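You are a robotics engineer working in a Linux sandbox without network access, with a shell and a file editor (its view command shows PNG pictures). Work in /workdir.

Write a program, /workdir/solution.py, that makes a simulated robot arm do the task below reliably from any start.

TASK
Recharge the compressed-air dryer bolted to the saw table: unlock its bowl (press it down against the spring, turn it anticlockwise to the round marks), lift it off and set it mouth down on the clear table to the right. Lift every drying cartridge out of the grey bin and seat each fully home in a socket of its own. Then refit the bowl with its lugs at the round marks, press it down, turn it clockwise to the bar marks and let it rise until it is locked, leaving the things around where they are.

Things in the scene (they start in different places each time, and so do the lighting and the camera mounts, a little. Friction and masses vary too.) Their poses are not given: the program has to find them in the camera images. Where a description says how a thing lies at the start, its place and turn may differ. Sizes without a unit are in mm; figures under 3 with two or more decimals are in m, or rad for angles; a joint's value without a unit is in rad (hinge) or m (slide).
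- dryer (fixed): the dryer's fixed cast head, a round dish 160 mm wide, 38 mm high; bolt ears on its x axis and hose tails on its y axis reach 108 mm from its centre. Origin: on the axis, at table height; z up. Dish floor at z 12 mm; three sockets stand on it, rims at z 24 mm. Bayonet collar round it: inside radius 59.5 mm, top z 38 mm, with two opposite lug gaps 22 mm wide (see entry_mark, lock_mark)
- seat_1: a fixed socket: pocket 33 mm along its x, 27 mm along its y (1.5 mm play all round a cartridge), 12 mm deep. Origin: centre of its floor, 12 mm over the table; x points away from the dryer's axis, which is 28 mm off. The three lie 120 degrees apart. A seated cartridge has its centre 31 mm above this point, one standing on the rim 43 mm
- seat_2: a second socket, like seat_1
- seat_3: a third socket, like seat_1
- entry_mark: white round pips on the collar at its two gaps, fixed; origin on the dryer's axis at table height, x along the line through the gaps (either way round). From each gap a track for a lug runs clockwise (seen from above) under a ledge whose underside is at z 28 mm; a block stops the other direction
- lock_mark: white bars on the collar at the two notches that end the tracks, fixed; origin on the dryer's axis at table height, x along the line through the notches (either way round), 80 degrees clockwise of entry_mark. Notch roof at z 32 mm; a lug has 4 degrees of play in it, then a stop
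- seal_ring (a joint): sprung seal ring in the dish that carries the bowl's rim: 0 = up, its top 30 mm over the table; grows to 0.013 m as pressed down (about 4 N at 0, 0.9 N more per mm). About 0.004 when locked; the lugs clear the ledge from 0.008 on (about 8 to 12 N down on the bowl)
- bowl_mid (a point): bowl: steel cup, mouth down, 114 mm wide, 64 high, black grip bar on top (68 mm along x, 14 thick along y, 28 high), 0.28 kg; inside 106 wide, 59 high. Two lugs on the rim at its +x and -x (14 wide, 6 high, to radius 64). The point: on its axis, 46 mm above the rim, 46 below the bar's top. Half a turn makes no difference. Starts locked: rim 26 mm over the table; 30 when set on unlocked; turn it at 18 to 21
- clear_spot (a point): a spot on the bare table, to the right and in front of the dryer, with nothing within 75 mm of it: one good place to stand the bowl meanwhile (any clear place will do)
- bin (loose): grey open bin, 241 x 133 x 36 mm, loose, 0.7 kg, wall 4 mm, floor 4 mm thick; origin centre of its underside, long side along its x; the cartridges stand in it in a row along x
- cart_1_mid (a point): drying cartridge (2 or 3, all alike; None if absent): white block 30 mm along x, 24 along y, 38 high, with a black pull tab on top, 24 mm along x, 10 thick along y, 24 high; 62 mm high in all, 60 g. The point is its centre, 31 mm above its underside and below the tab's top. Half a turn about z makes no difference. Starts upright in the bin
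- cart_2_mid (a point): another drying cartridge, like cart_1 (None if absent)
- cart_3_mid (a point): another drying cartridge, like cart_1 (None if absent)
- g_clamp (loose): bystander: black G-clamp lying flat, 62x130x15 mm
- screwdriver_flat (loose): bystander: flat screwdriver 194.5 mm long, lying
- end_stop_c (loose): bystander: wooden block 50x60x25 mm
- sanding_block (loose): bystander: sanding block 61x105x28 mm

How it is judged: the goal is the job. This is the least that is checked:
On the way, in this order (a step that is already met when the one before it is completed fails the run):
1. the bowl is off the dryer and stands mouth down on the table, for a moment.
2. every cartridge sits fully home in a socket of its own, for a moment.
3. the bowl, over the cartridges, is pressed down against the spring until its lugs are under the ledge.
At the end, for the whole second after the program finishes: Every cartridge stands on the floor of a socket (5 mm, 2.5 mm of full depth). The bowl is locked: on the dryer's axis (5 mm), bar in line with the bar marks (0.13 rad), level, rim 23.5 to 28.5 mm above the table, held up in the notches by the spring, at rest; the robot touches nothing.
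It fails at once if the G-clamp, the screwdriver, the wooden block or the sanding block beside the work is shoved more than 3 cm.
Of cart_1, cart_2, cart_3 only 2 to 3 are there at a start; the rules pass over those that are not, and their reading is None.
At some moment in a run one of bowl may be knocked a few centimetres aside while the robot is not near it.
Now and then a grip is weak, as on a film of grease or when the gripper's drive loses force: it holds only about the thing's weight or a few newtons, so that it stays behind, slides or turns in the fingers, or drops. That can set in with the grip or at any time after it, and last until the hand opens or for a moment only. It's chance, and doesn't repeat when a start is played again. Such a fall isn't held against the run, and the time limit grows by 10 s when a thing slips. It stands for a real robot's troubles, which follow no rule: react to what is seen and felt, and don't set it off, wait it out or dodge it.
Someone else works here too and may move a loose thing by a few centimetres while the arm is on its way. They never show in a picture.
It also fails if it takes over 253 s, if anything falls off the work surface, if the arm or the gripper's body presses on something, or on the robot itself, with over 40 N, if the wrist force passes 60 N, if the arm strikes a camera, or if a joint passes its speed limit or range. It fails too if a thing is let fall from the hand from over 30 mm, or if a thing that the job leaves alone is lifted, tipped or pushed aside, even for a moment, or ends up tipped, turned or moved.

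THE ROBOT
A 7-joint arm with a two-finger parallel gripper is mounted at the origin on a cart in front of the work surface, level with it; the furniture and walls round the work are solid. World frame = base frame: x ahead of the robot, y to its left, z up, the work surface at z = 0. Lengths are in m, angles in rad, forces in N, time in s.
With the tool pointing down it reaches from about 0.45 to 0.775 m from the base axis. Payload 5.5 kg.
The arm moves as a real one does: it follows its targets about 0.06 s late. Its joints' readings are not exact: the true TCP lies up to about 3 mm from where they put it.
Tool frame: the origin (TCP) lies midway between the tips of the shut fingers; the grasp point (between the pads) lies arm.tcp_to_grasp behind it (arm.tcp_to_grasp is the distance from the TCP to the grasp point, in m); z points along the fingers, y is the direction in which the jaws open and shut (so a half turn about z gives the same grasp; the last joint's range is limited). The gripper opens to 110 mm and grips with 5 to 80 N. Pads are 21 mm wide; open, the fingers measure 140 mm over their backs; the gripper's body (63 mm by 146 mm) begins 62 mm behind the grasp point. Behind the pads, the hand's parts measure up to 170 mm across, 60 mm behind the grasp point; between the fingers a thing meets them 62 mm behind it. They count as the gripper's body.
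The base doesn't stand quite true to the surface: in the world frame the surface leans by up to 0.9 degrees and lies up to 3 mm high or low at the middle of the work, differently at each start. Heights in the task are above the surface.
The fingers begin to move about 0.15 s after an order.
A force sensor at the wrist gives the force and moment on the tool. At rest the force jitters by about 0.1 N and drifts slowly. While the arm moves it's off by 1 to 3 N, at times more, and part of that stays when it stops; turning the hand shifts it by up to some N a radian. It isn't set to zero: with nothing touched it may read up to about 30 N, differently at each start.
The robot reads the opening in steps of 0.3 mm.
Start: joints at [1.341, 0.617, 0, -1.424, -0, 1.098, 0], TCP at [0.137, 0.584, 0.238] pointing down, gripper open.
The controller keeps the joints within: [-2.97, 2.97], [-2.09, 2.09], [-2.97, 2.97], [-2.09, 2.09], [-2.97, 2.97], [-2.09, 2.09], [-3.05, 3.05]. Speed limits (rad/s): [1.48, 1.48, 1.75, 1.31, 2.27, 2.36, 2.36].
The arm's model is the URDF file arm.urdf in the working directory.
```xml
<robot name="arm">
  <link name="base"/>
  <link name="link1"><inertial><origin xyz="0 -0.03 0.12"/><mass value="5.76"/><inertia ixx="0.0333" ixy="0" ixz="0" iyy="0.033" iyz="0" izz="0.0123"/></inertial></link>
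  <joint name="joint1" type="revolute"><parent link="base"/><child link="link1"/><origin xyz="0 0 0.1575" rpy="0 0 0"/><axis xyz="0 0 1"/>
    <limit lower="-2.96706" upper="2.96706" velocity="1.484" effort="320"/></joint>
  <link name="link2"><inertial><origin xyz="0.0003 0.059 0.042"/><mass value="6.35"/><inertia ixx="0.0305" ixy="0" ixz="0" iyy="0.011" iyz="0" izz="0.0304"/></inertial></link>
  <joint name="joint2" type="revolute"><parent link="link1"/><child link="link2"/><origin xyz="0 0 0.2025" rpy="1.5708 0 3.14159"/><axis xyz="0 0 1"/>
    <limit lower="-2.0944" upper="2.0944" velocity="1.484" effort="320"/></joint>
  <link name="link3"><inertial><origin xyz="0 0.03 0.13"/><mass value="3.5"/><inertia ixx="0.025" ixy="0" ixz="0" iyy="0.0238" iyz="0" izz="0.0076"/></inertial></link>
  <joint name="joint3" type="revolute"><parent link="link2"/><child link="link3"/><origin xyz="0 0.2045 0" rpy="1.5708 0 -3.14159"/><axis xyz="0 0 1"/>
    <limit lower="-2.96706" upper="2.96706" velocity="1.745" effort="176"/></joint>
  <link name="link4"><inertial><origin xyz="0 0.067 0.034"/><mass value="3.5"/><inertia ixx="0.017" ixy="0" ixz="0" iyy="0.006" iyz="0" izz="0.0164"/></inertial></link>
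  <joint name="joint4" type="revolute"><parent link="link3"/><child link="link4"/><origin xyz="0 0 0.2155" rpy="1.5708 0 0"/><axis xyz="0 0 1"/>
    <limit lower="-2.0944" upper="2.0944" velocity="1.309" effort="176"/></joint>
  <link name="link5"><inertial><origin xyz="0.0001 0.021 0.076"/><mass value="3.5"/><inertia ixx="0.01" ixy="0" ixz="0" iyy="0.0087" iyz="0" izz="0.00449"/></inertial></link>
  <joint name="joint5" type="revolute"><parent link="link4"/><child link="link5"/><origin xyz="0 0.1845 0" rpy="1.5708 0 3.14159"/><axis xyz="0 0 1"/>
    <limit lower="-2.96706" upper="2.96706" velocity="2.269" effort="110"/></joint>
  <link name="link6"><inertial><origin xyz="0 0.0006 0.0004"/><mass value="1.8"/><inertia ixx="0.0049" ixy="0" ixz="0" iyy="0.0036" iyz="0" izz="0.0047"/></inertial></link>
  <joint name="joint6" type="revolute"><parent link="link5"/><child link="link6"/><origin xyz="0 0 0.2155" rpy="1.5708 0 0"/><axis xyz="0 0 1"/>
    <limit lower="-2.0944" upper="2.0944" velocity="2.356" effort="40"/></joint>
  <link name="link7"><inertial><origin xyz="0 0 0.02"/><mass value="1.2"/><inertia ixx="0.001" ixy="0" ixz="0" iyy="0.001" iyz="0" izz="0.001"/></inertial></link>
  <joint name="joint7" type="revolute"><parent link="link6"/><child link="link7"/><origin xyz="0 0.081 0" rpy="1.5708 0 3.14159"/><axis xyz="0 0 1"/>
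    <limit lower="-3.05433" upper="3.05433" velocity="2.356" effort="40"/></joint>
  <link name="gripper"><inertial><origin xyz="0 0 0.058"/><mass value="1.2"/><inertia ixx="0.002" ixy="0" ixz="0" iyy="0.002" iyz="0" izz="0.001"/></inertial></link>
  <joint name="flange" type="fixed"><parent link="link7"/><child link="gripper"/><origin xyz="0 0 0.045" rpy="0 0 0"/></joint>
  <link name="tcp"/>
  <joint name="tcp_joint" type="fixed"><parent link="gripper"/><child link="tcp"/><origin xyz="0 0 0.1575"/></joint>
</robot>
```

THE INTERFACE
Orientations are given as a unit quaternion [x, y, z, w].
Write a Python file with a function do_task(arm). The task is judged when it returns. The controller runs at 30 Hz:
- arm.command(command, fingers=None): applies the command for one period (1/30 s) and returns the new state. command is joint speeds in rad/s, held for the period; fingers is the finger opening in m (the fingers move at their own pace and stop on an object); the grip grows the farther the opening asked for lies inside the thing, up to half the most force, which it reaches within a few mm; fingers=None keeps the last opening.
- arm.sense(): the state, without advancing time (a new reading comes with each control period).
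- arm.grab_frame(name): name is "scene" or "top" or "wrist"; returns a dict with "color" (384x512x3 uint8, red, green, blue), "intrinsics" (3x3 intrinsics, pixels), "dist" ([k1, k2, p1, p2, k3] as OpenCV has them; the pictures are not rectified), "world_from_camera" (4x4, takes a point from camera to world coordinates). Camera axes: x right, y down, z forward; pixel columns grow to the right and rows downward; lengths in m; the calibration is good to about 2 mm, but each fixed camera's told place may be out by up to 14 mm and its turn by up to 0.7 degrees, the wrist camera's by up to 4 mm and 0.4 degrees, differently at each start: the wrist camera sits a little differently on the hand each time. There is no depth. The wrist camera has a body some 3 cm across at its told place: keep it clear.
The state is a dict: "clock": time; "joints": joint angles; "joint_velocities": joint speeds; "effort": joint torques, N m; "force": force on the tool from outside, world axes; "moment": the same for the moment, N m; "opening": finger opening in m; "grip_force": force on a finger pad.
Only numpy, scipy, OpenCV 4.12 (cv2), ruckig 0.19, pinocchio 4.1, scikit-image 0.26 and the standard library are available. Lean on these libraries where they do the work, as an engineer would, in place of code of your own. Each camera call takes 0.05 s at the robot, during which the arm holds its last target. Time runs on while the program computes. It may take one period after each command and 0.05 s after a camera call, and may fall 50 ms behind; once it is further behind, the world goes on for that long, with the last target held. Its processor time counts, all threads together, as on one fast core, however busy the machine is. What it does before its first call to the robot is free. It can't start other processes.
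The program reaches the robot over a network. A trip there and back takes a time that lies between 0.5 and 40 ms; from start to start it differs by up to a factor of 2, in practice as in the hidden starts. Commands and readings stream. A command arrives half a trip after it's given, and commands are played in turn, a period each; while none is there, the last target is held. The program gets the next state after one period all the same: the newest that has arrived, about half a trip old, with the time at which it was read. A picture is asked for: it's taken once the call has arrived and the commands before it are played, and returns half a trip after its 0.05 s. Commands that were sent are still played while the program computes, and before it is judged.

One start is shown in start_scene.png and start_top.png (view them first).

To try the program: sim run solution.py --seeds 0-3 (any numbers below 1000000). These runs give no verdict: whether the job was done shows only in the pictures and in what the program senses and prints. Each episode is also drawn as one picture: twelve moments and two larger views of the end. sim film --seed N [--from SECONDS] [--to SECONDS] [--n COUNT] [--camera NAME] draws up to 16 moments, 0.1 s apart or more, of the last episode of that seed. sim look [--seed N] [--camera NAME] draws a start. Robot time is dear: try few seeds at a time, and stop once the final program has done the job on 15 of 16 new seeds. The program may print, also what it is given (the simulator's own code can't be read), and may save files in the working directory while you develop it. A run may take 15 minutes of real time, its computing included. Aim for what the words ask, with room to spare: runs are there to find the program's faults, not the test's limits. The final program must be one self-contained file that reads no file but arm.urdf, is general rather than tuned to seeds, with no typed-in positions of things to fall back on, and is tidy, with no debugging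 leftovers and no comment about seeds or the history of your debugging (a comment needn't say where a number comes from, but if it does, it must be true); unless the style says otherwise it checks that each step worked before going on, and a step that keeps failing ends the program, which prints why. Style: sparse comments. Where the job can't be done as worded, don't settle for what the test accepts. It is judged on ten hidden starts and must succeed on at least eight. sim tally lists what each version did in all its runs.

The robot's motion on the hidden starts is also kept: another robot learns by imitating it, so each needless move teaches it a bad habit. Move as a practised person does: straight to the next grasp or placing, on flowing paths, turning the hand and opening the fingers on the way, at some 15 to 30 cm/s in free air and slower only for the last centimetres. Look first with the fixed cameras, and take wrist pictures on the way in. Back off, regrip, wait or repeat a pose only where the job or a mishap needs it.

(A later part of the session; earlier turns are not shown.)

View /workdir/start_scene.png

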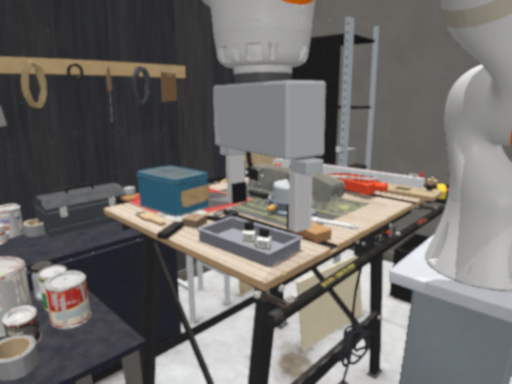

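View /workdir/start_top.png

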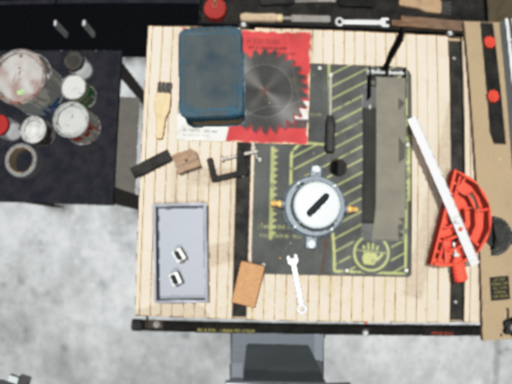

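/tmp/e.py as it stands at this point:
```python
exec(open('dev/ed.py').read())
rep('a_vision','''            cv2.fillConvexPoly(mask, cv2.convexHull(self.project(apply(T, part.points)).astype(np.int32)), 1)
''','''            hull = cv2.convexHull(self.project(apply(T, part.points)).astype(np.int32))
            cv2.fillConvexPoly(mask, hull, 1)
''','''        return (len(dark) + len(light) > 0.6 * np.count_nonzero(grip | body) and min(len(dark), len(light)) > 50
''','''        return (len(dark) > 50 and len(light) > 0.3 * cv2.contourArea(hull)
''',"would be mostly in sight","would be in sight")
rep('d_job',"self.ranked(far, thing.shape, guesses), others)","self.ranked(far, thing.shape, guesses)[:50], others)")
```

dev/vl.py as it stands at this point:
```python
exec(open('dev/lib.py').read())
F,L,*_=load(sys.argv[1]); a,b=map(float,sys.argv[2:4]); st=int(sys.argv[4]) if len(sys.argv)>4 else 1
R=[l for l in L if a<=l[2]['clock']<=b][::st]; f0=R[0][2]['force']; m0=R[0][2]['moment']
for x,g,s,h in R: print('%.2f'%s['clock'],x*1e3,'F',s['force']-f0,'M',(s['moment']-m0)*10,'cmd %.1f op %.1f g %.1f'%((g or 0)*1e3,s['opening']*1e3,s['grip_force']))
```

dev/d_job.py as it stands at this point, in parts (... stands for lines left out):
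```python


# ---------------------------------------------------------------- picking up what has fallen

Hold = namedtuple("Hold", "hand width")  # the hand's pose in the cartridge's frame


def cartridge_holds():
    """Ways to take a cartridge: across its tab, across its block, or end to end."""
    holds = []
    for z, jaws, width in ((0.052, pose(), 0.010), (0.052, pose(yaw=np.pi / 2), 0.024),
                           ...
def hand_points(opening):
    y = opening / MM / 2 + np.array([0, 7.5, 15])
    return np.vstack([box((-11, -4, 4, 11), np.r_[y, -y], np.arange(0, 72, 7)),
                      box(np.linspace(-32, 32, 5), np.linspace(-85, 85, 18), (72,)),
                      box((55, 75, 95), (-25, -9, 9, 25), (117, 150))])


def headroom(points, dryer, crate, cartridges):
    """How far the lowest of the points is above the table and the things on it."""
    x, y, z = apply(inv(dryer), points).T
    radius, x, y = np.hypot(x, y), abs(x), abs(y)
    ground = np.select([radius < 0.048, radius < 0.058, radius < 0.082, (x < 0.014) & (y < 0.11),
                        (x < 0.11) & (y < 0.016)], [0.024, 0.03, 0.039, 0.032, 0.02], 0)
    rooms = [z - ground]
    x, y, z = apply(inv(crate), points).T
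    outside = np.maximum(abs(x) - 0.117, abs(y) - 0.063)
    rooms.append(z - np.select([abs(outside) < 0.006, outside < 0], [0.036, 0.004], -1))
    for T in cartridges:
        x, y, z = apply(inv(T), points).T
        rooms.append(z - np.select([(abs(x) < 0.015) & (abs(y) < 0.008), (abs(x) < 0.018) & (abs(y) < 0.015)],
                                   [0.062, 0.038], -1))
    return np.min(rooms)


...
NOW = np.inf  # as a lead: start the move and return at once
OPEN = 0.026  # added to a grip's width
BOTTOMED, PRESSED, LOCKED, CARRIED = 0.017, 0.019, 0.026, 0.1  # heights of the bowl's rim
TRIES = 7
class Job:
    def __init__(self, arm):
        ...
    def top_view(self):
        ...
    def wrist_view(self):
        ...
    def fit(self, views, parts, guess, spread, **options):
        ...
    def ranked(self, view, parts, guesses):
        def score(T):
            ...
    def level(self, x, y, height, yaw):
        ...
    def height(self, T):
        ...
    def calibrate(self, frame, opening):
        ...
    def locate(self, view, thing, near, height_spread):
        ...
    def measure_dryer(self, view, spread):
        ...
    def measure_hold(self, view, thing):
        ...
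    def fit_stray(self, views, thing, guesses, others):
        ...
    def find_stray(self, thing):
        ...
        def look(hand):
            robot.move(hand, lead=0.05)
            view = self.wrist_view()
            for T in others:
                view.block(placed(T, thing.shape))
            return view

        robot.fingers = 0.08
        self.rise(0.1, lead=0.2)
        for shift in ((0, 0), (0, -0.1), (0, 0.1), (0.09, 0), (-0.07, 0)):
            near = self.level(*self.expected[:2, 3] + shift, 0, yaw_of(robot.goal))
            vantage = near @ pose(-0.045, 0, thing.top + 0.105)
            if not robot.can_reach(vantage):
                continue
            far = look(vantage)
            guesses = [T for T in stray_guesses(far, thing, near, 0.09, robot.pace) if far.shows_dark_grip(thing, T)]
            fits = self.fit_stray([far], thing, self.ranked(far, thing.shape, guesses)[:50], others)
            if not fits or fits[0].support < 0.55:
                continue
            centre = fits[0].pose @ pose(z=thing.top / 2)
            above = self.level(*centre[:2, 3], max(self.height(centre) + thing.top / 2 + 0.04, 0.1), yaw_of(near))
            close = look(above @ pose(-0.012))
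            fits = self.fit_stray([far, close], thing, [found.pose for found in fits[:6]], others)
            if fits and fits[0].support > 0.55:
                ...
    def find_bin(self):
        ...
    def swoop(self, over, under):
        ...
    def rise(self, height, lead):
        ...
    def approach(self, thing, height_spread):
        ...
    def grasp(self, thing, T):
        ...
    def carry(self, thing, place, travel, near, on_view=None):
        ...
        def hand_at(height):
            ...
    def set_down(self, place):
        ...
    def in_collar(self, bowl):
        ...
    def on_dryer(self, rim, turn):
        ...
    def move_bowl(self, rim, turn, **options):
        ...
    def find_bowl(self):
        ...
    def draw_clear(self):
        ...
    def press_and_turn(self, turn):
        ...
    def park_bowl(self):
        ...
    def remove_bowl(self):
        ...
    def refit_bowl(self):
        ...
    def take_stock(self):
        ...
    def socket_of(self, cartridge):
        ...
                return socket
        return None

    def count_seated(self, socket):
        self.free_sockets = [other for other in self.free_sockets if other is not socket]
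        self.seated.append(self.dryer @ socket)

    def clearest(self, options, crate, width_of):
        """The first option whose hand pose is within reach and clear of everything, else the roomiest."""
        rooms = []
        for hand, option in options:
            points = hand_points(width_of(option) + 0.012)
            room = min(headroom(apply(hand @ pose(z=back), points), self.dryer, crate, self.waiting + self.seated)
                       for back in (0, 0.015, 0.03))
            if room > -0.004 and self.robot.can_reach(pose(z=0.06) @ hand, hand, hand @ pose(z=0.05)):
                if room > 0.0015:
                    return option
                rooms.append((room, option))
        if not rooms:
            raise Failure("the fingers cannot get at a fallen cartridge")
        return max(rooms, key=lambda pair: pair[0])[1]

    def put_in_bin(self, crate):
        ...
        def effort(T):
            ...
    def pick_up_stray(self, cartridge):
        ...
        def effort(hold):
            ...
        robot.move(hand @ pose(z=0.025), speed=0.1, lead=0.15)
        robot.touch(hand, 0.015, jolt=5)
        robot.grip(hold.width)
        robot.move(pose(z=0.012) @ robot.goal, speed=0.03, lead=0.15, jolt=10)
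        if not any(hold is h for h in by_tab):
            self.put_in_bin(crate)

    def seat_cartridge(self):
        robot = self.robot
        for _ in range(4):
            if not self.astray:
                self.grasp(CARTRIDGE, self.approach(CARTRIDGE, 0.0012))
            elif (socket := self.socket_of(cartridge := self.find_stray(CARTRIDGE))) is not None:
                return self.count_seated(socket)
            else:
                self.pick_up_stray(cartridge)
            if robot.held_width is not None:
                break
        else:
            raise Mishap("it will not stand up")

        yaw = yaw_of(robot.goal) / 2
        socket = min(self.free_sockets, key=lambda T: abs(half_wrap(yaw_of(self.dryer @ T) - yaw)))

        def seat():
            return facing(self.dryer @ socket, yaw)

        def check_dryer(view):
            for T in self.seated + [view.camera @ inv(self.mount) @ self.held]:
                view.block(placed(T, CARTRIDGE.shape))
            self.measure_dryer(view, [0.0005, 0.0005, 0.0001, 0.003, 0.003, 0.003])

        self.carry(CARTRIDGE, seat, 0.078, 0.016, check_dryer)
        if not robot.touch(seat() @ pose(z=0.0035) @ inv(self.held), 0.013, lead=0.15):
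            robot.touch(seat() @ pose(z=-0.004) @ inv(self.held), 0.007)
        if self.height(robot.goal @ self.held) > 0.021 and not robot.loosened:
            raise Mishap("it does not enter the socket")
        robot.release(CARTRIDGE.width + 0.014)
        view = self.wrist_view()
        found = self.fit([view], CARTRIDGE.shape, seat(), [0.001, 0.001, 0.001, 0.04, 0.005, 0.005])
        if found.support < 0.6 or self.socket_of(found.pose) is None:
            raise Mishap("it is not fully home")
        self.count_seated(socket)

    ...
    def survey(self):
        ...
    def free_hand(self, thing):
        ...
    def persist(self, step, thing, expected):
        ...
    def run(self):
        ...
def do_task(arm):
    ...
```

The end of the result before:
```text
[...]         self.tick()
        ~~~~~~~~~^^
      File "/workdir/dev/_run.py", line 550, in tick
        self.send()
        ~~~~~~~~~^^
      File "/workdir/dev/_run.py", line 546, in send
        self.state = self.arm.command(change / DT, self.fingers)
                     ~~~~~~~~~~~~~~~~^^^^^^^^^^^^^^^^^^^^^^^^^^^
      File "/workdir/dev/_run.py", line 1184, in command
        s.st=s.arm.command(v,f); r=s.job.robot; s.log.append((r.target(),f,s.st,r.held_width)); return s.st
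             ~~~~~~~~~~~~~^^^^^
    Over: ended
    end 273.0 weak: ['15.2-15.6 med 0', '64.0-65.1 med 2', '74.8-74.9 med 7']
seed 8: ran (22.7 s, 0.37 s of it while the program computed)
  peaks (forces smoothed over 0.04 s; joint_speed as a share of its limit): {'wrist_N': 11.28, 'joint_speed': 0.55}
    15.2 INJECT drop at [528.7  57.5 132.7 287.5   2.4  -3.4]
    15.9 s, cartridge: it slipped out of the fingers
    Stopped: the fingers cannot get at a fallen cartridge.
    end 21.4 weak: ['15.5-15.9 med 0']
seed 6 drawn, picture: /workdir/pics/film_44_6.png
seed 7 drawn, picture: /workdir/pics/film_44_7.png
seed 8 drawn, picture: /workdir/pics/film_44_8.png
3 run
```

```bash
cd /workdir; for s in 6 7 8; do cp data/run$s.pkl data/drop/${s}b.pkl; done; cp dev/o.txt data/drop/b.txt; cat > dev/vs.py <<'E'
# best two-view stray fit of each search, on the whole close picture
exec(open('dev/lib.py').read())
ims=[]
for a in sys.argv[1:]:
    s,_,n=a.partition(':'); F,L,fits,info=load(s); G={}
    for i,f in enumerate(fits):
        if f['who']=='fit_stray' and len(f['views'])==2: G.setdefault(f['views'][1][0],[]).append((f['support'],i))
    for k in list(G)[:int(n or 99)]:
        f=fits[max(G[k])[1]]; th=.031 if len(f['parts'])>3 else .046; c=f['pose']@pose(z=th)
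        print(s,'t',F[k]['tag'],'#%d'%max(G[k])[1],'s %.2f'%f['support'],numbers(c)[:3]*1e3,'h %.1f lean %.2f'%((inv(info['dryer'])@c)[2,3]*1e3,lean_of(c)),'axis',c[:3,2].round(2).tolist(),'yz %.2f'%c[2,1])
        ims.append(draw(views_of(F,f)[1],f['parts'],f['pose'],label='%s t%s %.2f'%(s,F[k]['tag'],f['support']),pad=90))
sheet(ims)
E
python3 dev/vs.py 6 7:9 8
```

View /workdir/pics/m.png

```text
6 t 20.6 #17 s 0.84 [481.9 106.1  34.9] h 32.7 lean 0.01 axis [0.01, -0.0, 1.0] yz -0.01
7 t 20.6 #18 s 0.78 [572.5 156.2  17.1] h 15.5 lean 1.63 axis [0.24, -0.97, -0.06] yz 0.01
7 t 33.7 #46 s 0.84 [577.  280.4  20.8] h 17.8 lean 1.68 axis [0.5, -0.86, -0.11] yz 0.02
7 t 47.8 #74 s 0.73 [577.4 277.7  22.3] h 19.3 lean 1.63 axis [0.47, -0.88, -0.06] yz 0.04
7 t 59.7 #99 s 0.72 [577.1 278.7  22.9] h 19.9 lean 1.64 axis [0.49, -0.87, -0.07] yz 0.03
7 t 69.1 #125 s 0.73 [577.2 277.8  22.8] h 19.9 lean 1.63 axis [0.48, -0.88, -0.06] yz 0.03
7 t 82.7 #151 s 0.72 [576.3 278.6  22.8] h 19.9 lean 1.63 axis [0.47, -0.88, -0.06] yz 0.04
7 t 94.7 #175 s 0.74 [577.  278.5  22.8] h 19.8 lean 1.64 axis [0.5, -0.87, -0.07] yz 0.03
7 t 107.6 #201 s 0.73 [577.2 278.5  22.9] h 20.0 lean 1.64 axis [0.49, -0.87, -0.07] yz 0.03
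7 t 120.7 #222 s 0.73 [577.  278.4  22.7] h 19.7 lean 1.63 axis [0.5, -0.87, -0.06] yz 0.03
8 t 20.2 #17 s 0.81 [538.7  70.6  33.8] h 33.8 lean 1.75 axis [0.55, 0.81, -0.18] yz 0.96
```

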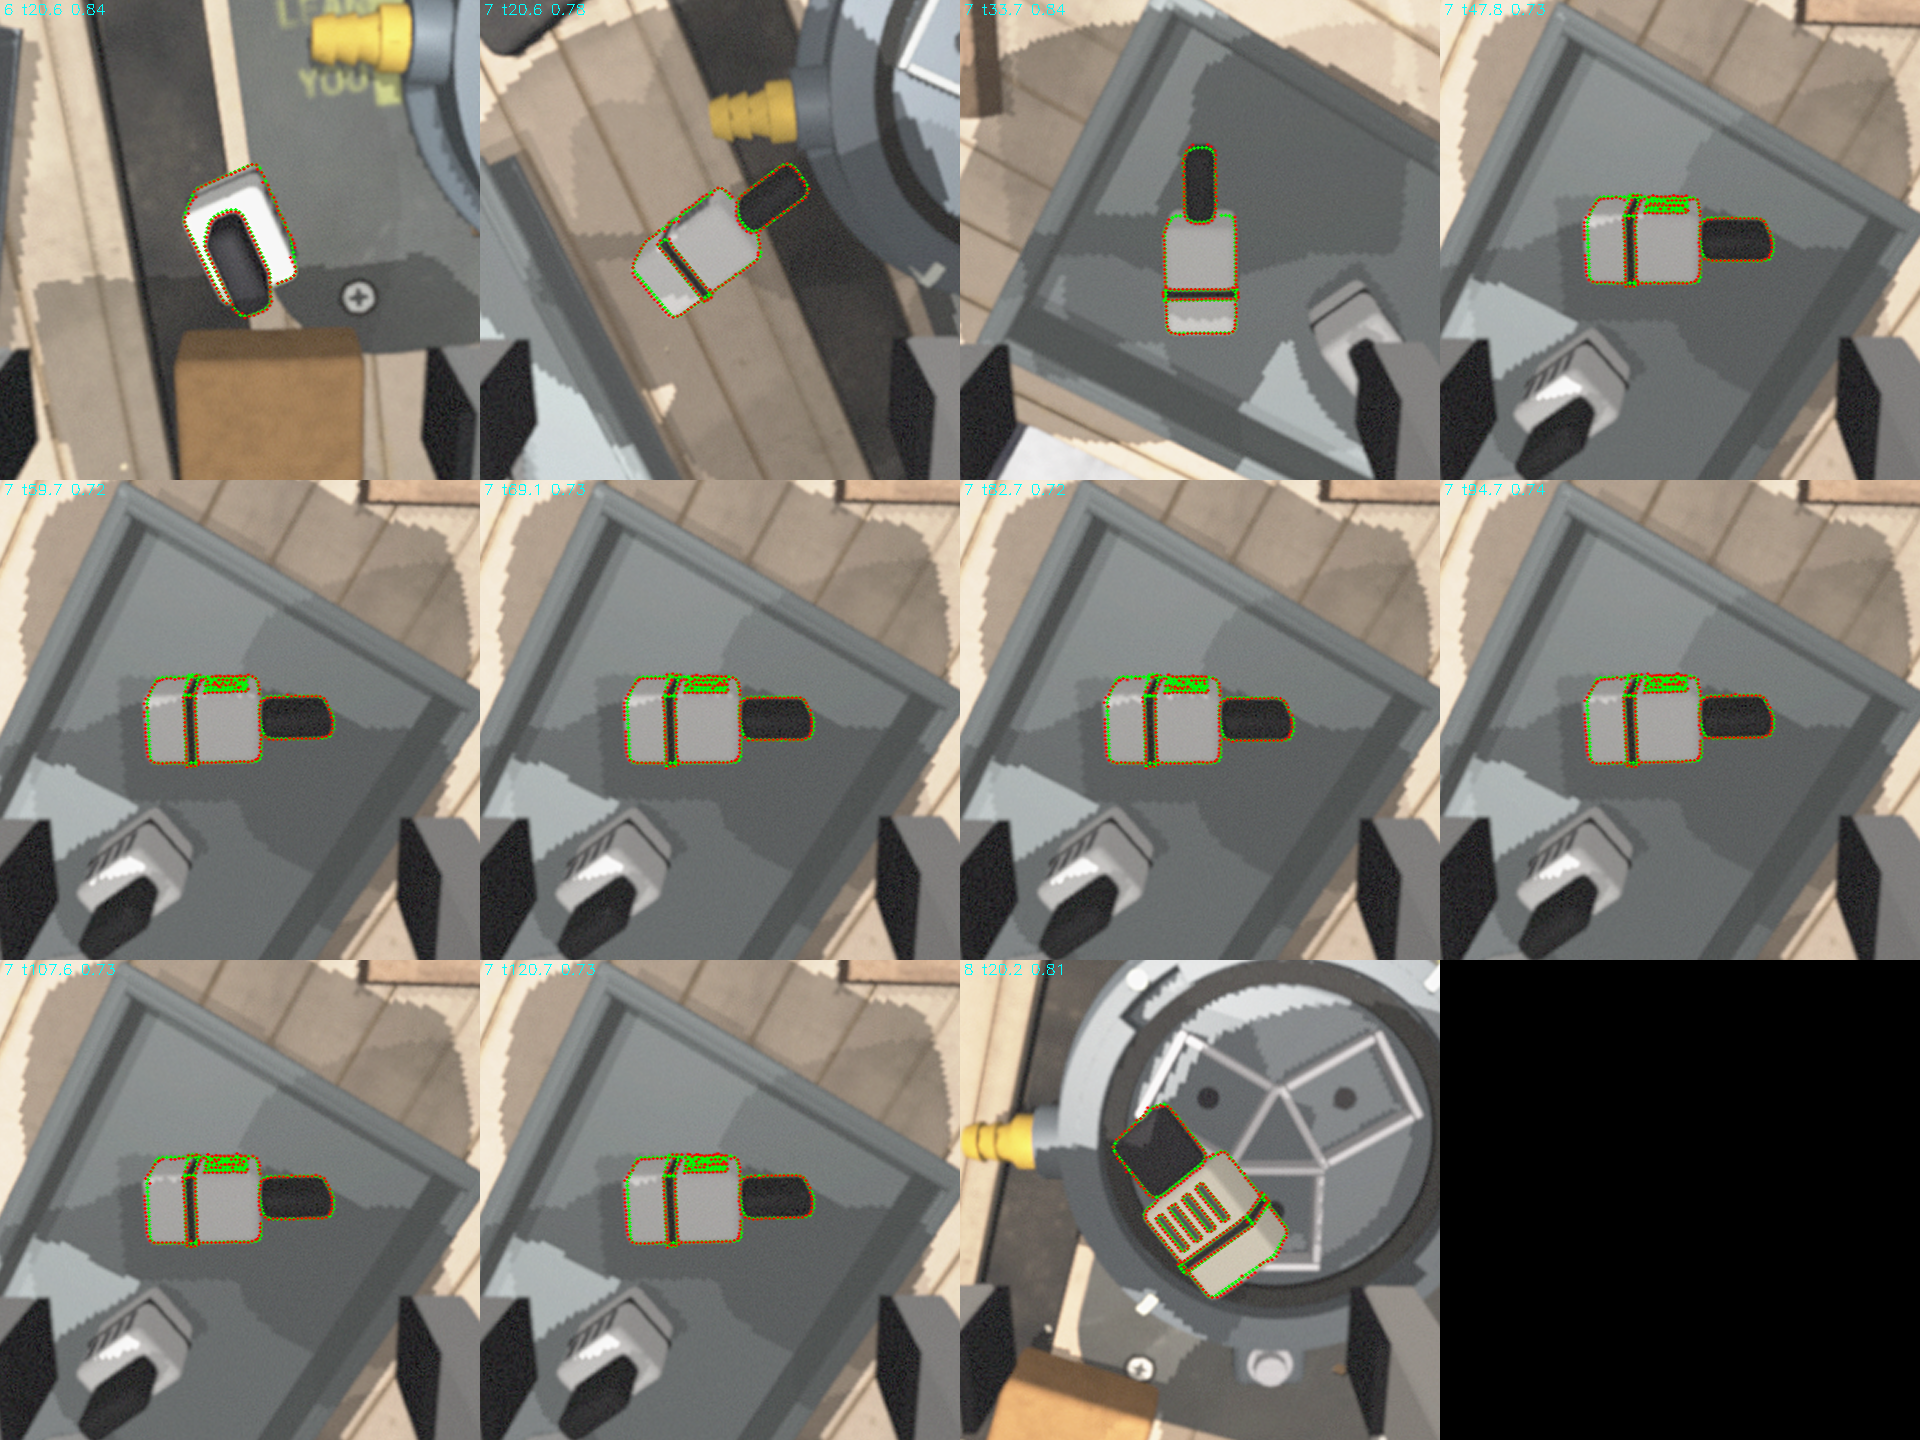

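```bash
cd /workdir; python3 dev/vl.py 6 20 29 8 | cut -c1-70; python3 - <<'E'
exec(open('dev/lib.py').read())
F,L,fits,info=load(6); np.set_printoptions(precision=2); print(L[-1][2]['joints'], numbers(info['dryer']))
E
grep -n -A32 "^seed 6" data/drop/b.txt | tail -22 | cut -c1-200
```

```text
20.01 [ 449.1   38.4  158.5 -133.6   -1.     3.6] F [0. 0. 0.] M [0. 0
20.27 [ 463.3   86.3  120.3 -133.6   -1.     3.6] F [-0.4  1.1 -2.4] M
20.54 [ 469.8  108.5  102.6 -133.6   -1.     3.6] F [ 0.2  2.  -2.2] M
20.88 [ 469.8  108.6  102.5 -133.6   -1.     3.6] F [ 0.1  1.  -1.8] M
21.32 [ 469.8  108.6  102.5 -133.6   -1.     3.6] F [ 0.   1.1 -1.8] M
21.59 [ 469.8  108.6  102.5 -133.6   -1.     3.6] F [ 0.1  1.1 -1.8] M
21.86 [472.2 108.1 102.4 -54.   -0.1   4.1] F [ 0.   2.  -1.5] M [ 0.9
22.12 [479.8 106.4 102.  200.5   2.8   5.6] F [-0.5  1.  -2.2] M [ 1. 
22.39 [482.2 105.9  97.6 283.4   3.8   6.1] F [ 0.2  1.7 -1.6] M [ 1. 
22.66 [482.1 105.9  74.1 283.4   3.8   6.1] F [-0.4  2.8 -3.4] M [ 1. 
22.93 [482.1 106.   69.9 283.4   3.8   6.1] F [ 0.   2.3 -1.7] M [ 1.2
23.19 [482.  106.   65.9 283.4   3.8   6.1] F [ 0.3  1.5 -1.9] M [ 1. 
23.46 [482.  106.   61.9 283.4   3.8   6.1] F [ 0.6  2.1 -1.3] M [ 1. 
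23.73 [482.  106.   57.9 283.4   3.8   6.1] F [ 0.   1.6 -1.8] M [ 1.1
23.99 [482.  106.   53.9 283.4   3.8   6.1] F [ 0.1  2.  -2.3] M [ 1. 
24.26 [482.  106.   49.9 283.4   3.8   6.1] F [ 0.4  1.8 -1.9] M [ 1. 
24.52 [481.9 106.1  46.9 283.4   3.8   6.1] F [ 0.2  1.7 -2.2] M [ 1. 
24.79 [481.9 106.1  46.9 283.4   3.8   6.1] F [ 0.2  1.8 -1.9] M [ 0.9
25.06 [481.9 106.1  47.5 283.4   3.8   6.1] F [ 0.4  1.9 -2.7] M [ 1. 
25.32 [481.9 106.1  54.9 283.4   3.8   6.1] F [ 0.1  1.8 -1.8] M [ 1.2
25.59 [481.9 106.1  61.3 283.4   3.8   6.1] F [ 0.3  1.7 -3.3] M [ 1.1
25.86 [482.1 106.1 102.9 283.6   3.8   6.1] F [ 0.8  2.3 -3.4] M [ 1. 
26.12 [482.7 100.9 134.7 391.3   3.6   6. ] F [ 0.2  2.2 -0.8] M [ 1.2
26.39 [484.2  85.4 135.2 716.    3.    5.7] F [-0.8  2.9 -4. ] M [ 1.2
26.66 [ 485.7   68.7  135.2 1062.7    2.4    5.4] F [-0.4  3.1 -3.3] M
26.93 [ 487.3   52.1  135.2 1409.3    1.8    5.1] F [-1.1  2.7 -2.9] M
27.19 [ 488.9   35.4  135.3 1756.     1.2    4.8] F [-1.4  3.5 -2.3] M
27.46 [ 490.4   18.8  135.3 2102.7    0.6    4.4] F [-2.3  3.6 -3.1] M
27.73 [ 492.     2.1  135.3 2449.3   -0.     4.1] F [-3.5  3.  -2.8] M
27.99 [ 493.6  -14.4  135.3 2794.5   -0.6    3.8] F [-2.3  1.4 -2.5] M
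[-0.04  0.57 -0.   -1.83 -0.    0.74 -3.  ] [ 0.52 -0.03  0.   -0.13 -0.    0.  ]
17-     19.2 +0.07 #10 fit_stray f[6] s=0.53 d [   0.9    0.9   -1.5  494.2 -113.1  120.7] -> [ 522.9  -35.7   33.8 1671.3 1296.4  542. ]
18-     19.3 +0.07 #11 fit_stray f[6] s=0.53 d [   0.9    0.9   -1.5  494.2 -113.1  120.7] -> [ 522.9  -35.7   33.8 1671.3 1296.4  542. ]
19-     19.3 +0.07 #12 fit_stray f[6] s=0.42 d [  -2.3   -2.3    8.8 -145.3 -254.5   67.8] -> [ 479.8   97.3   11.8 3124.8 -235.5   35.5]
20-     19.4 +0.10 #13 fit_stray f[6] s=0.73 d [   9.8  -13.4    3.6  164.4 -410.1 -251.1] -> [  481.6   106.5     0.6 -2852.    -23.6     1.4]
21-     19.5 +0.07 #14 fit_stray f[6] s=0.28 d [ -7.4   9.5  -7.2 205.4  70.5 -22.5] -> [  548.7   -37.6    57.8 -1079.1  1767.2  -894.1]
22-     19.6 +0.07 #15 fit_stray f[6] s=0.36 d [   3.9   -2.1    1.7  -46.1   70.4 -117.2] -> [  492.1    71.9    30.5 -2915.1 -1579.6  -442. ]
23-     19.6 +0.10 #16 fit_stray f[6] s=0.31 d [  -0.7    0.6   -2.  -187.8 -128.5 -110.4] -> [ 521.   -36.5   33.5 -574.5 1289.   550.4]
24-     20.6 +0.07 #17 fit_stray f[6, 7] s=0.84 d [  0.1   0.5   3.4  -0.4 -13.1  -0.5] -> [  481.7   106.2     3.9 -2858.1     3.8     6.1]
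25-     20.7 +0.10 #18 fit_stray f[6, 7] s=0.83 d [ -0.    0.4   3.3  -6.9 -28.3   3.5] -> [  481.7   106.2     3.9 -2859.      4.5     6.1]
26-     20.8 +0.07 #19 fit_stray f[6, 7] s=0.54 d [ 4.6  1.2 -0.  28.5 -2.4  1.9] -> [ 522.8  -34.8   38.5 1698.3 1295.1  538.8]
27-     20.9 +0.07 #20 fit_stray f[6, 7] s=0.54 d [ 4.6  1.2 -0.  28.5 -2.4  1.9] -> [ 522.8  -34.8   38.5 1698.3 1295.1  538.8]
28-     20.9 +0.07 #21 fit_stray f[6, 7] s=0.31 d [  -0.7   -3.1    1.7  -60.7 -102.     6.2] -> [ 480.6  100.7   12.6 3063.2 -133.5   27.6]
29-     21.0 +0.10 #22 fit_stray f[6, 7] s=0.40 d [  -1.6   -1.9    0.6 -123.8   15.    -0.7] -> [ 524.4  -38.7   25.9  398.1 1482.5  620.6]
30-     21.1 +0.22 #23 find_bin f[5] s=0.35 d [ 0.1  0.4 -1.  -1.3 -0.1 -0.3] -> [ 460.7  263.7    1.2 2826.2   -0.9    3.9]
31-     21.3 +0.03 #24 find_bin f[5] s=0.99 d [-0.1 -1.1  1.3 -3.5 -0.   0.1] -> [ 459.9  260.3    3.4 2823.9   -1.     3.6]
32-     21.4 +0.03 #25 find_bin f[5] s=0.59 d [-0.1  1.3  1.1 -2.6  0.   0. ] -> [ 457.6  253.2    3.3 2824.8   -1.1    3.6]
33-     21.4 +0.00 #26 find_bin f[5] s=0.30 d [ 0.1  0.2 -1.  -4.3 -0.1 -0.3] -> [ 456.   265.4    1.2 2823.2   -0.9    3.9]
--
705:seed 6 drawn, picture: /workdir/pics/film_44_6.png
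706-seed 7 drawn, picture: /workdir/pics/film_44_7.png
707-seed 8 drawn, picture: /workdir/pics/film_44_8.png
708-3 run
```

```bash
cd /workdir; cat > /tmp/e.py <<'E'
exec(open('dev/ed.py').read())
s=open('dev/d_job.py').read()
a=s.index("Hold = namedtuple"); b=s.index("def headroom")
s=s[:a]+'''Hold = namedtuple("Hold", "hand width cost")  # hand: its pose in the cartridge's frame
STEEPEST = 1.0  # the most the hand leans
SLACK = 0.01  # added to the width of a hold


def cartridge_holds():
    """Ways to take a cartridge: across its tab, across its block, or end to end.

    The upright hold on the tab costs least; next come those from which it can be stood up.
    """
    flat, edgewise, endwise = pose(), pose(yaw=np.pi / 2), pose(tilt_x=np.pi / 2)
    grips = [(0.052, flat, 0.010), (0.052, edgewise, 0.024), (0.031, endwise, 0.062)]
    grips += [(z, jaws, width) for z in (0.01, 0.019, 0.028) for jaws, width in ((flat, 0.024), (edgewise, 0.03))]
    holds = [Hold(pose(z=CARTRIDGE.shoulder + CARTRIDGE.gap, yaw=turn), CARTRIDGE.width, 0) for turn in (0, np.pi)]
    for (z, jaws, width), lean, turn, depth in itertools.product(
            grips, np.radians(np.arange(5, 360, 10)), (0, np.pi), (0.008, 0.002, -0.004)):
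        hand = pose(z=z) @ jaws @ pose(tilt_y=lean) @ pose(z=-depth, yaw=turn)
        slant = lean_of(hand)
        if (z > 0.05 and depth > 0 and slant < 1.6) or (z < 0.05 and slant > 0.7):
            stands = slant < STEEPEST and z > 0.025
            holds.append(Hold(hand, width, (10 + 2 * slant if stands else 25 + 60 * abs(z - 0.022)) - 400 * depth))
    return holds


def hand_points(opening):
    """Points on the fingers, and on the gripper's body and the camera."""
    y = opening / MM / 2 + np.array([0, 7.5, 15])
    return (box((-11, -4, 4, 11), np.r_[y, -y], np.arange(0, 72, 7)),
            np.vstack([box(np.linspace(-32, 32, 5), np.linspace(-85, 85, 18), (72,)),
                       box((55, 75, 95), (-25, -9, 9, 25), (117, 150))]))


'''+s[b:]
a=s.index("    def clearest"); b=s.index("    def seat_cartridge")
s=s[:a]+'''    def clearest(self, options, crate):
        """Of (cost, hand pose, opening, choice): the cheapest choice within reach and clear of everything."""
        tight = []
        for _, hand, opening, choice in sorted(options, key=lambda option: option[0]):
            fingers, body = (apply(hand, points) for points in hand_points(opening))
            sweep = np.vstack([fingers, body, body + 0.02 * hand[:3, 2]])
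            room = min(headroom(sweep, self.dryer, crate, self.waiting + self.seated),
                       apply(inv(self.dryer), body)[:, 2].min() - 0.03)
            if room > 0.0015 and self.robot.can_reach(pose(z=0.07) @ hand, hand, hand @ pose(z=0.055)):
                return choice
            if room <= 0.0015:
                tight.append((room, hand, choice))
        for room, hand, choice in sorted(tight, key=lambda option: -option[0]):
            if room > -0.006 and self.robot.can_reach(pose(z=0.07) @ hand, hand, hand @ pose(z=0.055)):
                return choice
        raise Failure("the fingers cannot get at a fallen cartridge")

    def put_in_bin(self, crate):
        """Stand the held cartridge in the bin; if it is held too far from upright, lay it there."""
        robot, options = self.robot, []
        sides = [pose(z=half) @ pose(yaw=spin, tilt_y=np.pi / 2) @ pose(z=-0.031)
                 for spin, half in zip(np.arange(4) * np.pi / 2, (0.015, 0.012) * 2)]
        for rest, x, yaw in itertools.product([pose()] + sides, np.arange(-3, 4) * 0.025, np.arange(12) * np.pi / 6):
            place = crate @ pose(x, 0, 0.004, yaw) @ rest
            hand, lying = place @ inv(self.held), lean_of(rest) > 1
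            crowding = sum(max(0.09 - apart(place @ pose(z=0.031), other), 0) for other in self.waiting)
            if lean_of(hand) < STEEPEST + 0.03 and crowding < 0.045 and np.linalg.norm(place[:2, 3]) > 0.46:
                lengthwise = abs(np.cos(yaw)) * lying
                cost = 20 * lying + 3 * lean_of(hand) + abs(yaw_of(hand)) + 20 * abs(x) + 100 * crowding - lengthwise
                options.append((cost, hand, robot.held_width + SLACK, place))
        self.rise(0.14, lead=0.1)
        place = self.clearest(options, crate)
        hand = place @ inv(self.held)
        robot.move(pose(z=0.07) @ hand, lead=0.3)
        robot.move(pose(z=0.025 if robot.loosened else 0.008) @ hand, speed=0.1, lead=0.12, jolt=8)
        robot.touch(pose(z=-0.012) @ hand, 0.01)
        robot.release(robot.held_width + SLACK)
        robot.move(robot.goal @ pose(z=0.055), speed=0.15, lead=0.2)
        self.astray = lean_of(place) > 1
        self.expected = place @ pose(z=0.031) if self.astray else facing(place, 0)

    def pick_up_stray(self, cartridge):
        """Take a fallen cartridge by its tab if it stands; else take it anyhow and right it in the bin."""
        robot, crate = self.robot, self.find_bin()
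        self.expected = cartridge @ pose(z=0.031)
        hands = [(cartridge @ hold.hand, hold) for hold in cartridge_holds()]
        hold = self.clearest([(hold.cost + 3 * lean_of(hand) + abs(yaw_of(hand)), hand, hold.width + SLACK, hold)
                              for hand, hold in hands if lean_of(hand) < STEEPEST], crate)
        hand = cartridge @ hold.hand
        robot.fingers = hold.width + SLACK
        robot.move(pose(z=0.015) @ hand @ pose(z=0.055), lead=0.2)
        robot.move(hand @ pose(z=0.04), speed=0.1, lead=0.15)
        robot.move(hand @ pose(z=0.022), speed=0.05, lead=0.15, jolt=5)
        robot.touch(hand, 0.012, jolt=5)
        self.held = inv(robot.goal) @ cartridge if hold.cost else pose(z=-CARTRIDGE.shoulder - CARTRIDGE.gap)
        robot.grip(hold.width)
        robot.move(pose(z=0.012) @ robot.goal, speed=0.03, lead=0.15, jolt=10)
        if hold.cost:
            self.put_in_bin(crate)

'''+s[b:]
open('dev/d_job.py','w').write(s)
rep('d_job',"            if fits and fits[0].support > 0.55:","            if fits and fits[0].support > 0.6:")
E
python3 /tmp/e.py; cat > dev/plan.py <<'E'
# kinematic test of the fallen-cartridge planner
exec(open('dev/lib.py').read())
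import collections
rng=np.random.default_rng(int(sys.argv[1]))
class Arm:
    def __init__(s): s.q=np.array([1.341,.617,0,-1.424,0,1.098,0]); s.t=0; s.op=.1
    def sense(s): return dict(joints=s.q.copy(),force=np.zeros(3),opening=s.op,grip_force=40,clock=s.t)
    def command(s,v,f):
        s.q=s.q+v*DT; s.t+=DT
        if f is not None: s.op=f
        return s.sense()
res=collections.Counter()
for trial in range(int(sys.argv[2])):
    J=Job(Arm()); r=J.robot; log=[]
    def grip(w): r.arm.op=r.fingers=w; r.held_width=w; r.tick(); log.append('w%.0f lean %.2f slant %.2f'%(w*1e3,lean_of(r.goal),lean_of(J.held)))
    r.grip=grip; r.pace=lambda:0
    J.dryer=pose(rng.uniform(.52,.6),rng.uniform(-.05,.06),0,rng.uniform(-.45,.45))
    crate=pose(rng.uniform(.46,.53),rng.uniform(.26,.3),0,rng.uniform(-.35,.2)); J.find_bin=lambda:crate
    slots=list(rng.permutation([-.072,0,.072])); J.waiting=[crate@pose(x,rng.uniform(-.01,.01),.004,rng.uniform(-.5,.5)) for x in slots[:rng.integers(3)]]
    J.seated=[J.dryer@s for s in SOCKETS[:2-len(J.waiting)]]
    k=rng.integers(4); where=rng.choice(['bin','table'])
    while True:
        base=crate@pose(rng.uniform(-.11,.11),rng.uniform(-.055,.055),.004,rng.uniform(0,6.3)) if where=='bin' else pose(rng.uniform(.44,.62),rng.uniform(0,.22),0,rng.uniform(0,6.3))
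        C=base@pose(z=(.015,.012)[k%2])@pose(yaw=k*np.pi/2,tilt_y=np.pi/2)@pose(z=-.031)
        P=apply(C,np.vstack([box((-15,0,15),(-12,0,12),(0,19,38)),box((-12,12),(-5,5),(62,))]))
        if headroom(P,J.dryer,crate,J.waiting+J.seated)>-1e-4 and np.linalg.norm(base[:2,3])>.45: break
    r.move(pose(*base[:2,3],.11)); t0=r.arm.t; c0=time.process_time(); out='loop'; loc=numbers(inv(crate)@base)[:4]*1e3
    try:
        for n in range(4):
            J.rise(.1,0); r.move(pose(*apply(C,np.array([0,0,.031]))[:2],.1,yaw_of(r.goal)))
            J.pick_up_stray(pose(*C[:3,3])@pose(0,0,0,0,*rng.normal(0,.02,2))@pose(*-C[:3,3])@C)
            if not J.astray: r.move(J.expected@pose(z=.117)); out='ok%d'%(n+1); break
            C=J.expected@pose(z=-.031)
    except Failure as e: out=str(e)
    res[where,out]+=1
    if not out in('ok1','ok2') or trial<6: print(trial,where,k%2,len(J.waiting),loc,out,log,'%.0fs'%(r.arm.t-t0))
print(res)
E
time python3 dev/plan.py 0 80
```

```text
0 table 1 2 [ -34.9 -128.2    0.   954.6] ok1 ['w30 lean 0.62 slant 0.96'] 13s
1 table 1 2 [  11.3 -149.8    0.   523.3] ok1 ['w24 lean 0.60 slant 0.96'] 14s
2 bin 1 2 [  66.4   46.6    4.  1676.6] loop ['w30 lean 0.07 slant 1.66', 'w30 lean 0.07 slant 1.66', 'w30 lean 0.05 slant 1.66', 'w30 lean 0.08 slant 1.66'] 41s
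3 bin 1 1 [  70.    13.9    4.  -241. ] loop ['w30 lean 0.07 slant 1.66', 'w30 lean 0.07 slant 1.66', 'w30 lean 0.08 slant 1.66', 'w30 lean 0.08 slant 1.66'] 40s
4 table 1 1 [   42.9  -119.8     0.  -1474.3] ok1 ['w24 lean 0.62 slant 0.96'] 14s
5 table 0 0 [ 151.6 -142.1    0.  2076.1] ok1 ['w10 lean 0.61 slant 0.96'] 14s
7 table 1 1 [   -1.7  -106.1     0.  -2943.4] loop ['w24 lean 0.11 slant 1.48', 'w30 lean 0.64 slant 0.96', 'w30 lean 0.65 slant 0.96', 'w30 lean 0.61 slant 0.96'] 44s
12 bin 0 1 [ -5.2 -26.8   4.  457.7] the fingers cannot get at a fallen cartridge [] 0s
16 bin 1 1 [   27.5    -9.5     4.  -2413.7] loop ['w30 lean 0.07 slant 1.66', 'w30 lean 0.62 slant 0.96', 'w30 lean 0.62 slant 0.96', 'w30 lean 0.63 slant 0.96'] 45s
17 bin 1 2 [ -22.4  -22.7    4.  1745.9] loop ['w30 lean 0.03 slant 1.66', 'w30 lean 0.06 slant 1.48', 'w30 lean 0.06 slant 1.48', 'w30 lean 0.08 slant 1.66'] 41s
19 bin 1 2 [ 16.4 -39.3   4.   86.5] ok4 ['w62 lean 0.08 slant 1.57', 'w62 lean 0.06 slant 1.57', 'w62 lean 0.09 slant 1.57', 'w24 lean 0.65 slant 0.96'] 47s
20 bin 1 2 [-73.5  33.8   4.  142.4] the fingers cannot get at a fallen cartridge [] 0s
22 bin 1 2 [  -79.9    18.      4.  -1558.5] the fingers cannot get at a fallen cartridge [] 0s
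23 bin 0 2 [ -94.3   30.9    4.  2995.2] loop ['w62 lean 0.08 slant 1.57', 'w62 lean 0.06 slant 1.57', 'w62 lean 0.08 slant 1.57', 'w62 lean 0.09 slant 1.57'] 41s
25 bin 0 2 [  13.5   10.7    4.  -875. ] loop ['w24 lean 0.05 slant 1.66', 'w24 lean 0.08 slant 1.48', 'w24 lean 0.09 slant 1.66', 'w24 lean 0.07 slant 1.66'] 41s
28 bin 0 2 [-74.5 -16.1   4.   75. ] loop ['w24 lean 0.05 slant 1.66', 'w24 lean 0.61 slant 0.96', 'w24 lean 0.63 slant 0.96', 'w24 lean 0.59 slant 0.96'] 47s
30 table 0 0 [ -49.2  -89.3    0.  2657.8] the fingers cannot get at a fallen cartridge [] 0s
32 bin 0 2 [  -27.     23.4     4.  -1814.2] loop ['w24 lean 0.09 slant 1.48', 'w24 lean 0.09 slant 1.48', 'w24 lean 0.09 slant 1.48', 'w24 lean 0.07 slant 1.48'] 41s
33 table 0 1 [   83.   -123.9     0.  -2929.4] loop ['w24 lean 0.09 slant 1.48', 'w24 lean 0.07 slant 1.48', 'w24 lean 0.08 slant 1.66', 'w24 lean 0.06 slant 1.66'] 40s
34 bin 1 1 [   10.     -6.6     4.  -2147.6] loop ['w30 lean 0.08 slant 1.66', 'w30 lean 0.60 slant 0.96', 'w30 lean 0.63 slant 0.96', 'w30 lean 0.62 slant 0.96'] 45s
35 table 1 0 [  114.7  -164.5     0.  -1602.3] loop ['w30 lean 0.08 slant 1.48', 'w30 lean 0.07 slant 1.66', 'w30 lean 0.59 slant 0.96', 'w30 lean 0.08 slant 1.66'] 43s
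41 table 0 1 [ -25.3  -90.4    0.  2830.2] loop ['w62 lean 0.80 slant 1.57', 'w24 lean 0.08 slant 1.66', 'w24 lean 0.09 slant 1.66', 'w24 lean 0.06 slant 1.66'] 46s
43 table 0 1 [  114.3  -195.8     0.  -2949.6] loop ['w24 lean 0.05 slant 1.66', 'w24 lean 0.59 slant 0.96', 'w24 lean 0.64 slant 0.96', 'w24 lean 0.59 slant 0.96'] 45s
47 bin 0 2 [ -39.4   37.7    4.  -223. ] the fingers cannot get at a fallen cartridge [] 0s
54 table 1 2 [  95.1 -101.8    0.  1780.5] loop ['w30 lean 0.60 slant 0.96', 'w30 lean 0.61 slant 0.96', 'w30 lean 0.61 slant 0.96', 'w30 lean 0.64 slant 0.96'] 47s
55 bin 1 2 [ -74.     2.1    4.  -246.5] loop ['w30 lean 0.09 slant 1.48', 'w30 lean 0.08 slant 1.48', 'w30 lean 0.06 slant 1.48', 'w30 lean 0.08 slant 1.66'] 39s
56 table 0 2 [  50.5 -188.     0.  2853.1] loop ['w24 lean 0.07 slant 1.66', 'w24 lean 0.08 slant 1.48', 'w24 lean 0.07 slant 1.48', 'w24 lean 0.07 slant 1.66'] 40s
63 bin 1 1 [ -45.2    9.9    4.  2221.5] ok3 ['w62 lean 0.25 slant 1.57', 'w62 lean 0.10 slant 1.57', 'w24 lean 0.60 slant 0.96'] 35s
67 bin 0 1 [ -70.7  -35.2    4.  -273. ] the fingers cannot get at a fallen cartridge [] 0s
69 table 0 2 [   41.7  -186.      0.  -2868.9] loop ['w24 lean 0.07 slant 1.66', 'w24 lean 0.08 slant 1.48', 'w24 lean 0.07 slant 1.66', 'w24 lean 0.08 slant 1.66'] 40s
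70 bin 1 2 [  75.3   -6.2    4.  2731.6] loop ['w30 lean 0.05 slant 1.66', 'w30 lean 0.05 slant 1.66', 'w30 lean 0.09 slant 1.66', 'w30 lean 0.08 slant 1.66'] 40s
74 table 1 2 [   17.   -108.4     0.  -2793.3] loop ['w30 lean 0.08 slant 1.48', 'w30 lean 0.05 slant 1.66', 'w30 lean 0.09 slant 1.48', 'w30 lean 0.08 slant 1.66'] 40s
77 table 0 1 [ -31.6 -174.3    0.  3103.6] loop ['w24 lean 0.06 slant 1.66', 'w24 lean 0.59 slant 0.96', 'w24 lean 0.63 slant 0.96', 'w24 lean 0.60 slant 0.96'] 44s
Counter({(np.str_('table'), 'ok1'): 20, (np.str_('bin'), 'ok1'): 13, (np.str_('bin'), 'loop'): 11, (np.str_('table'), 'loop'): 10, (np.str_('bin'), 'ok2'): 9, (np.str_('table'), 'ok2'): 9, (np.str_('bin'), 'the fingers cannot get at a fallen cartridge'): 5, (np.str_('bin'), 'ok4'): 1, (np.str_('table'), 'the fingers cannot get at a fallen cartridge'): 1, (np.str_('bin'), 'ok3'): 1})

real	0m45.845s
user	0m43.947s
sys	0m0.425s
```

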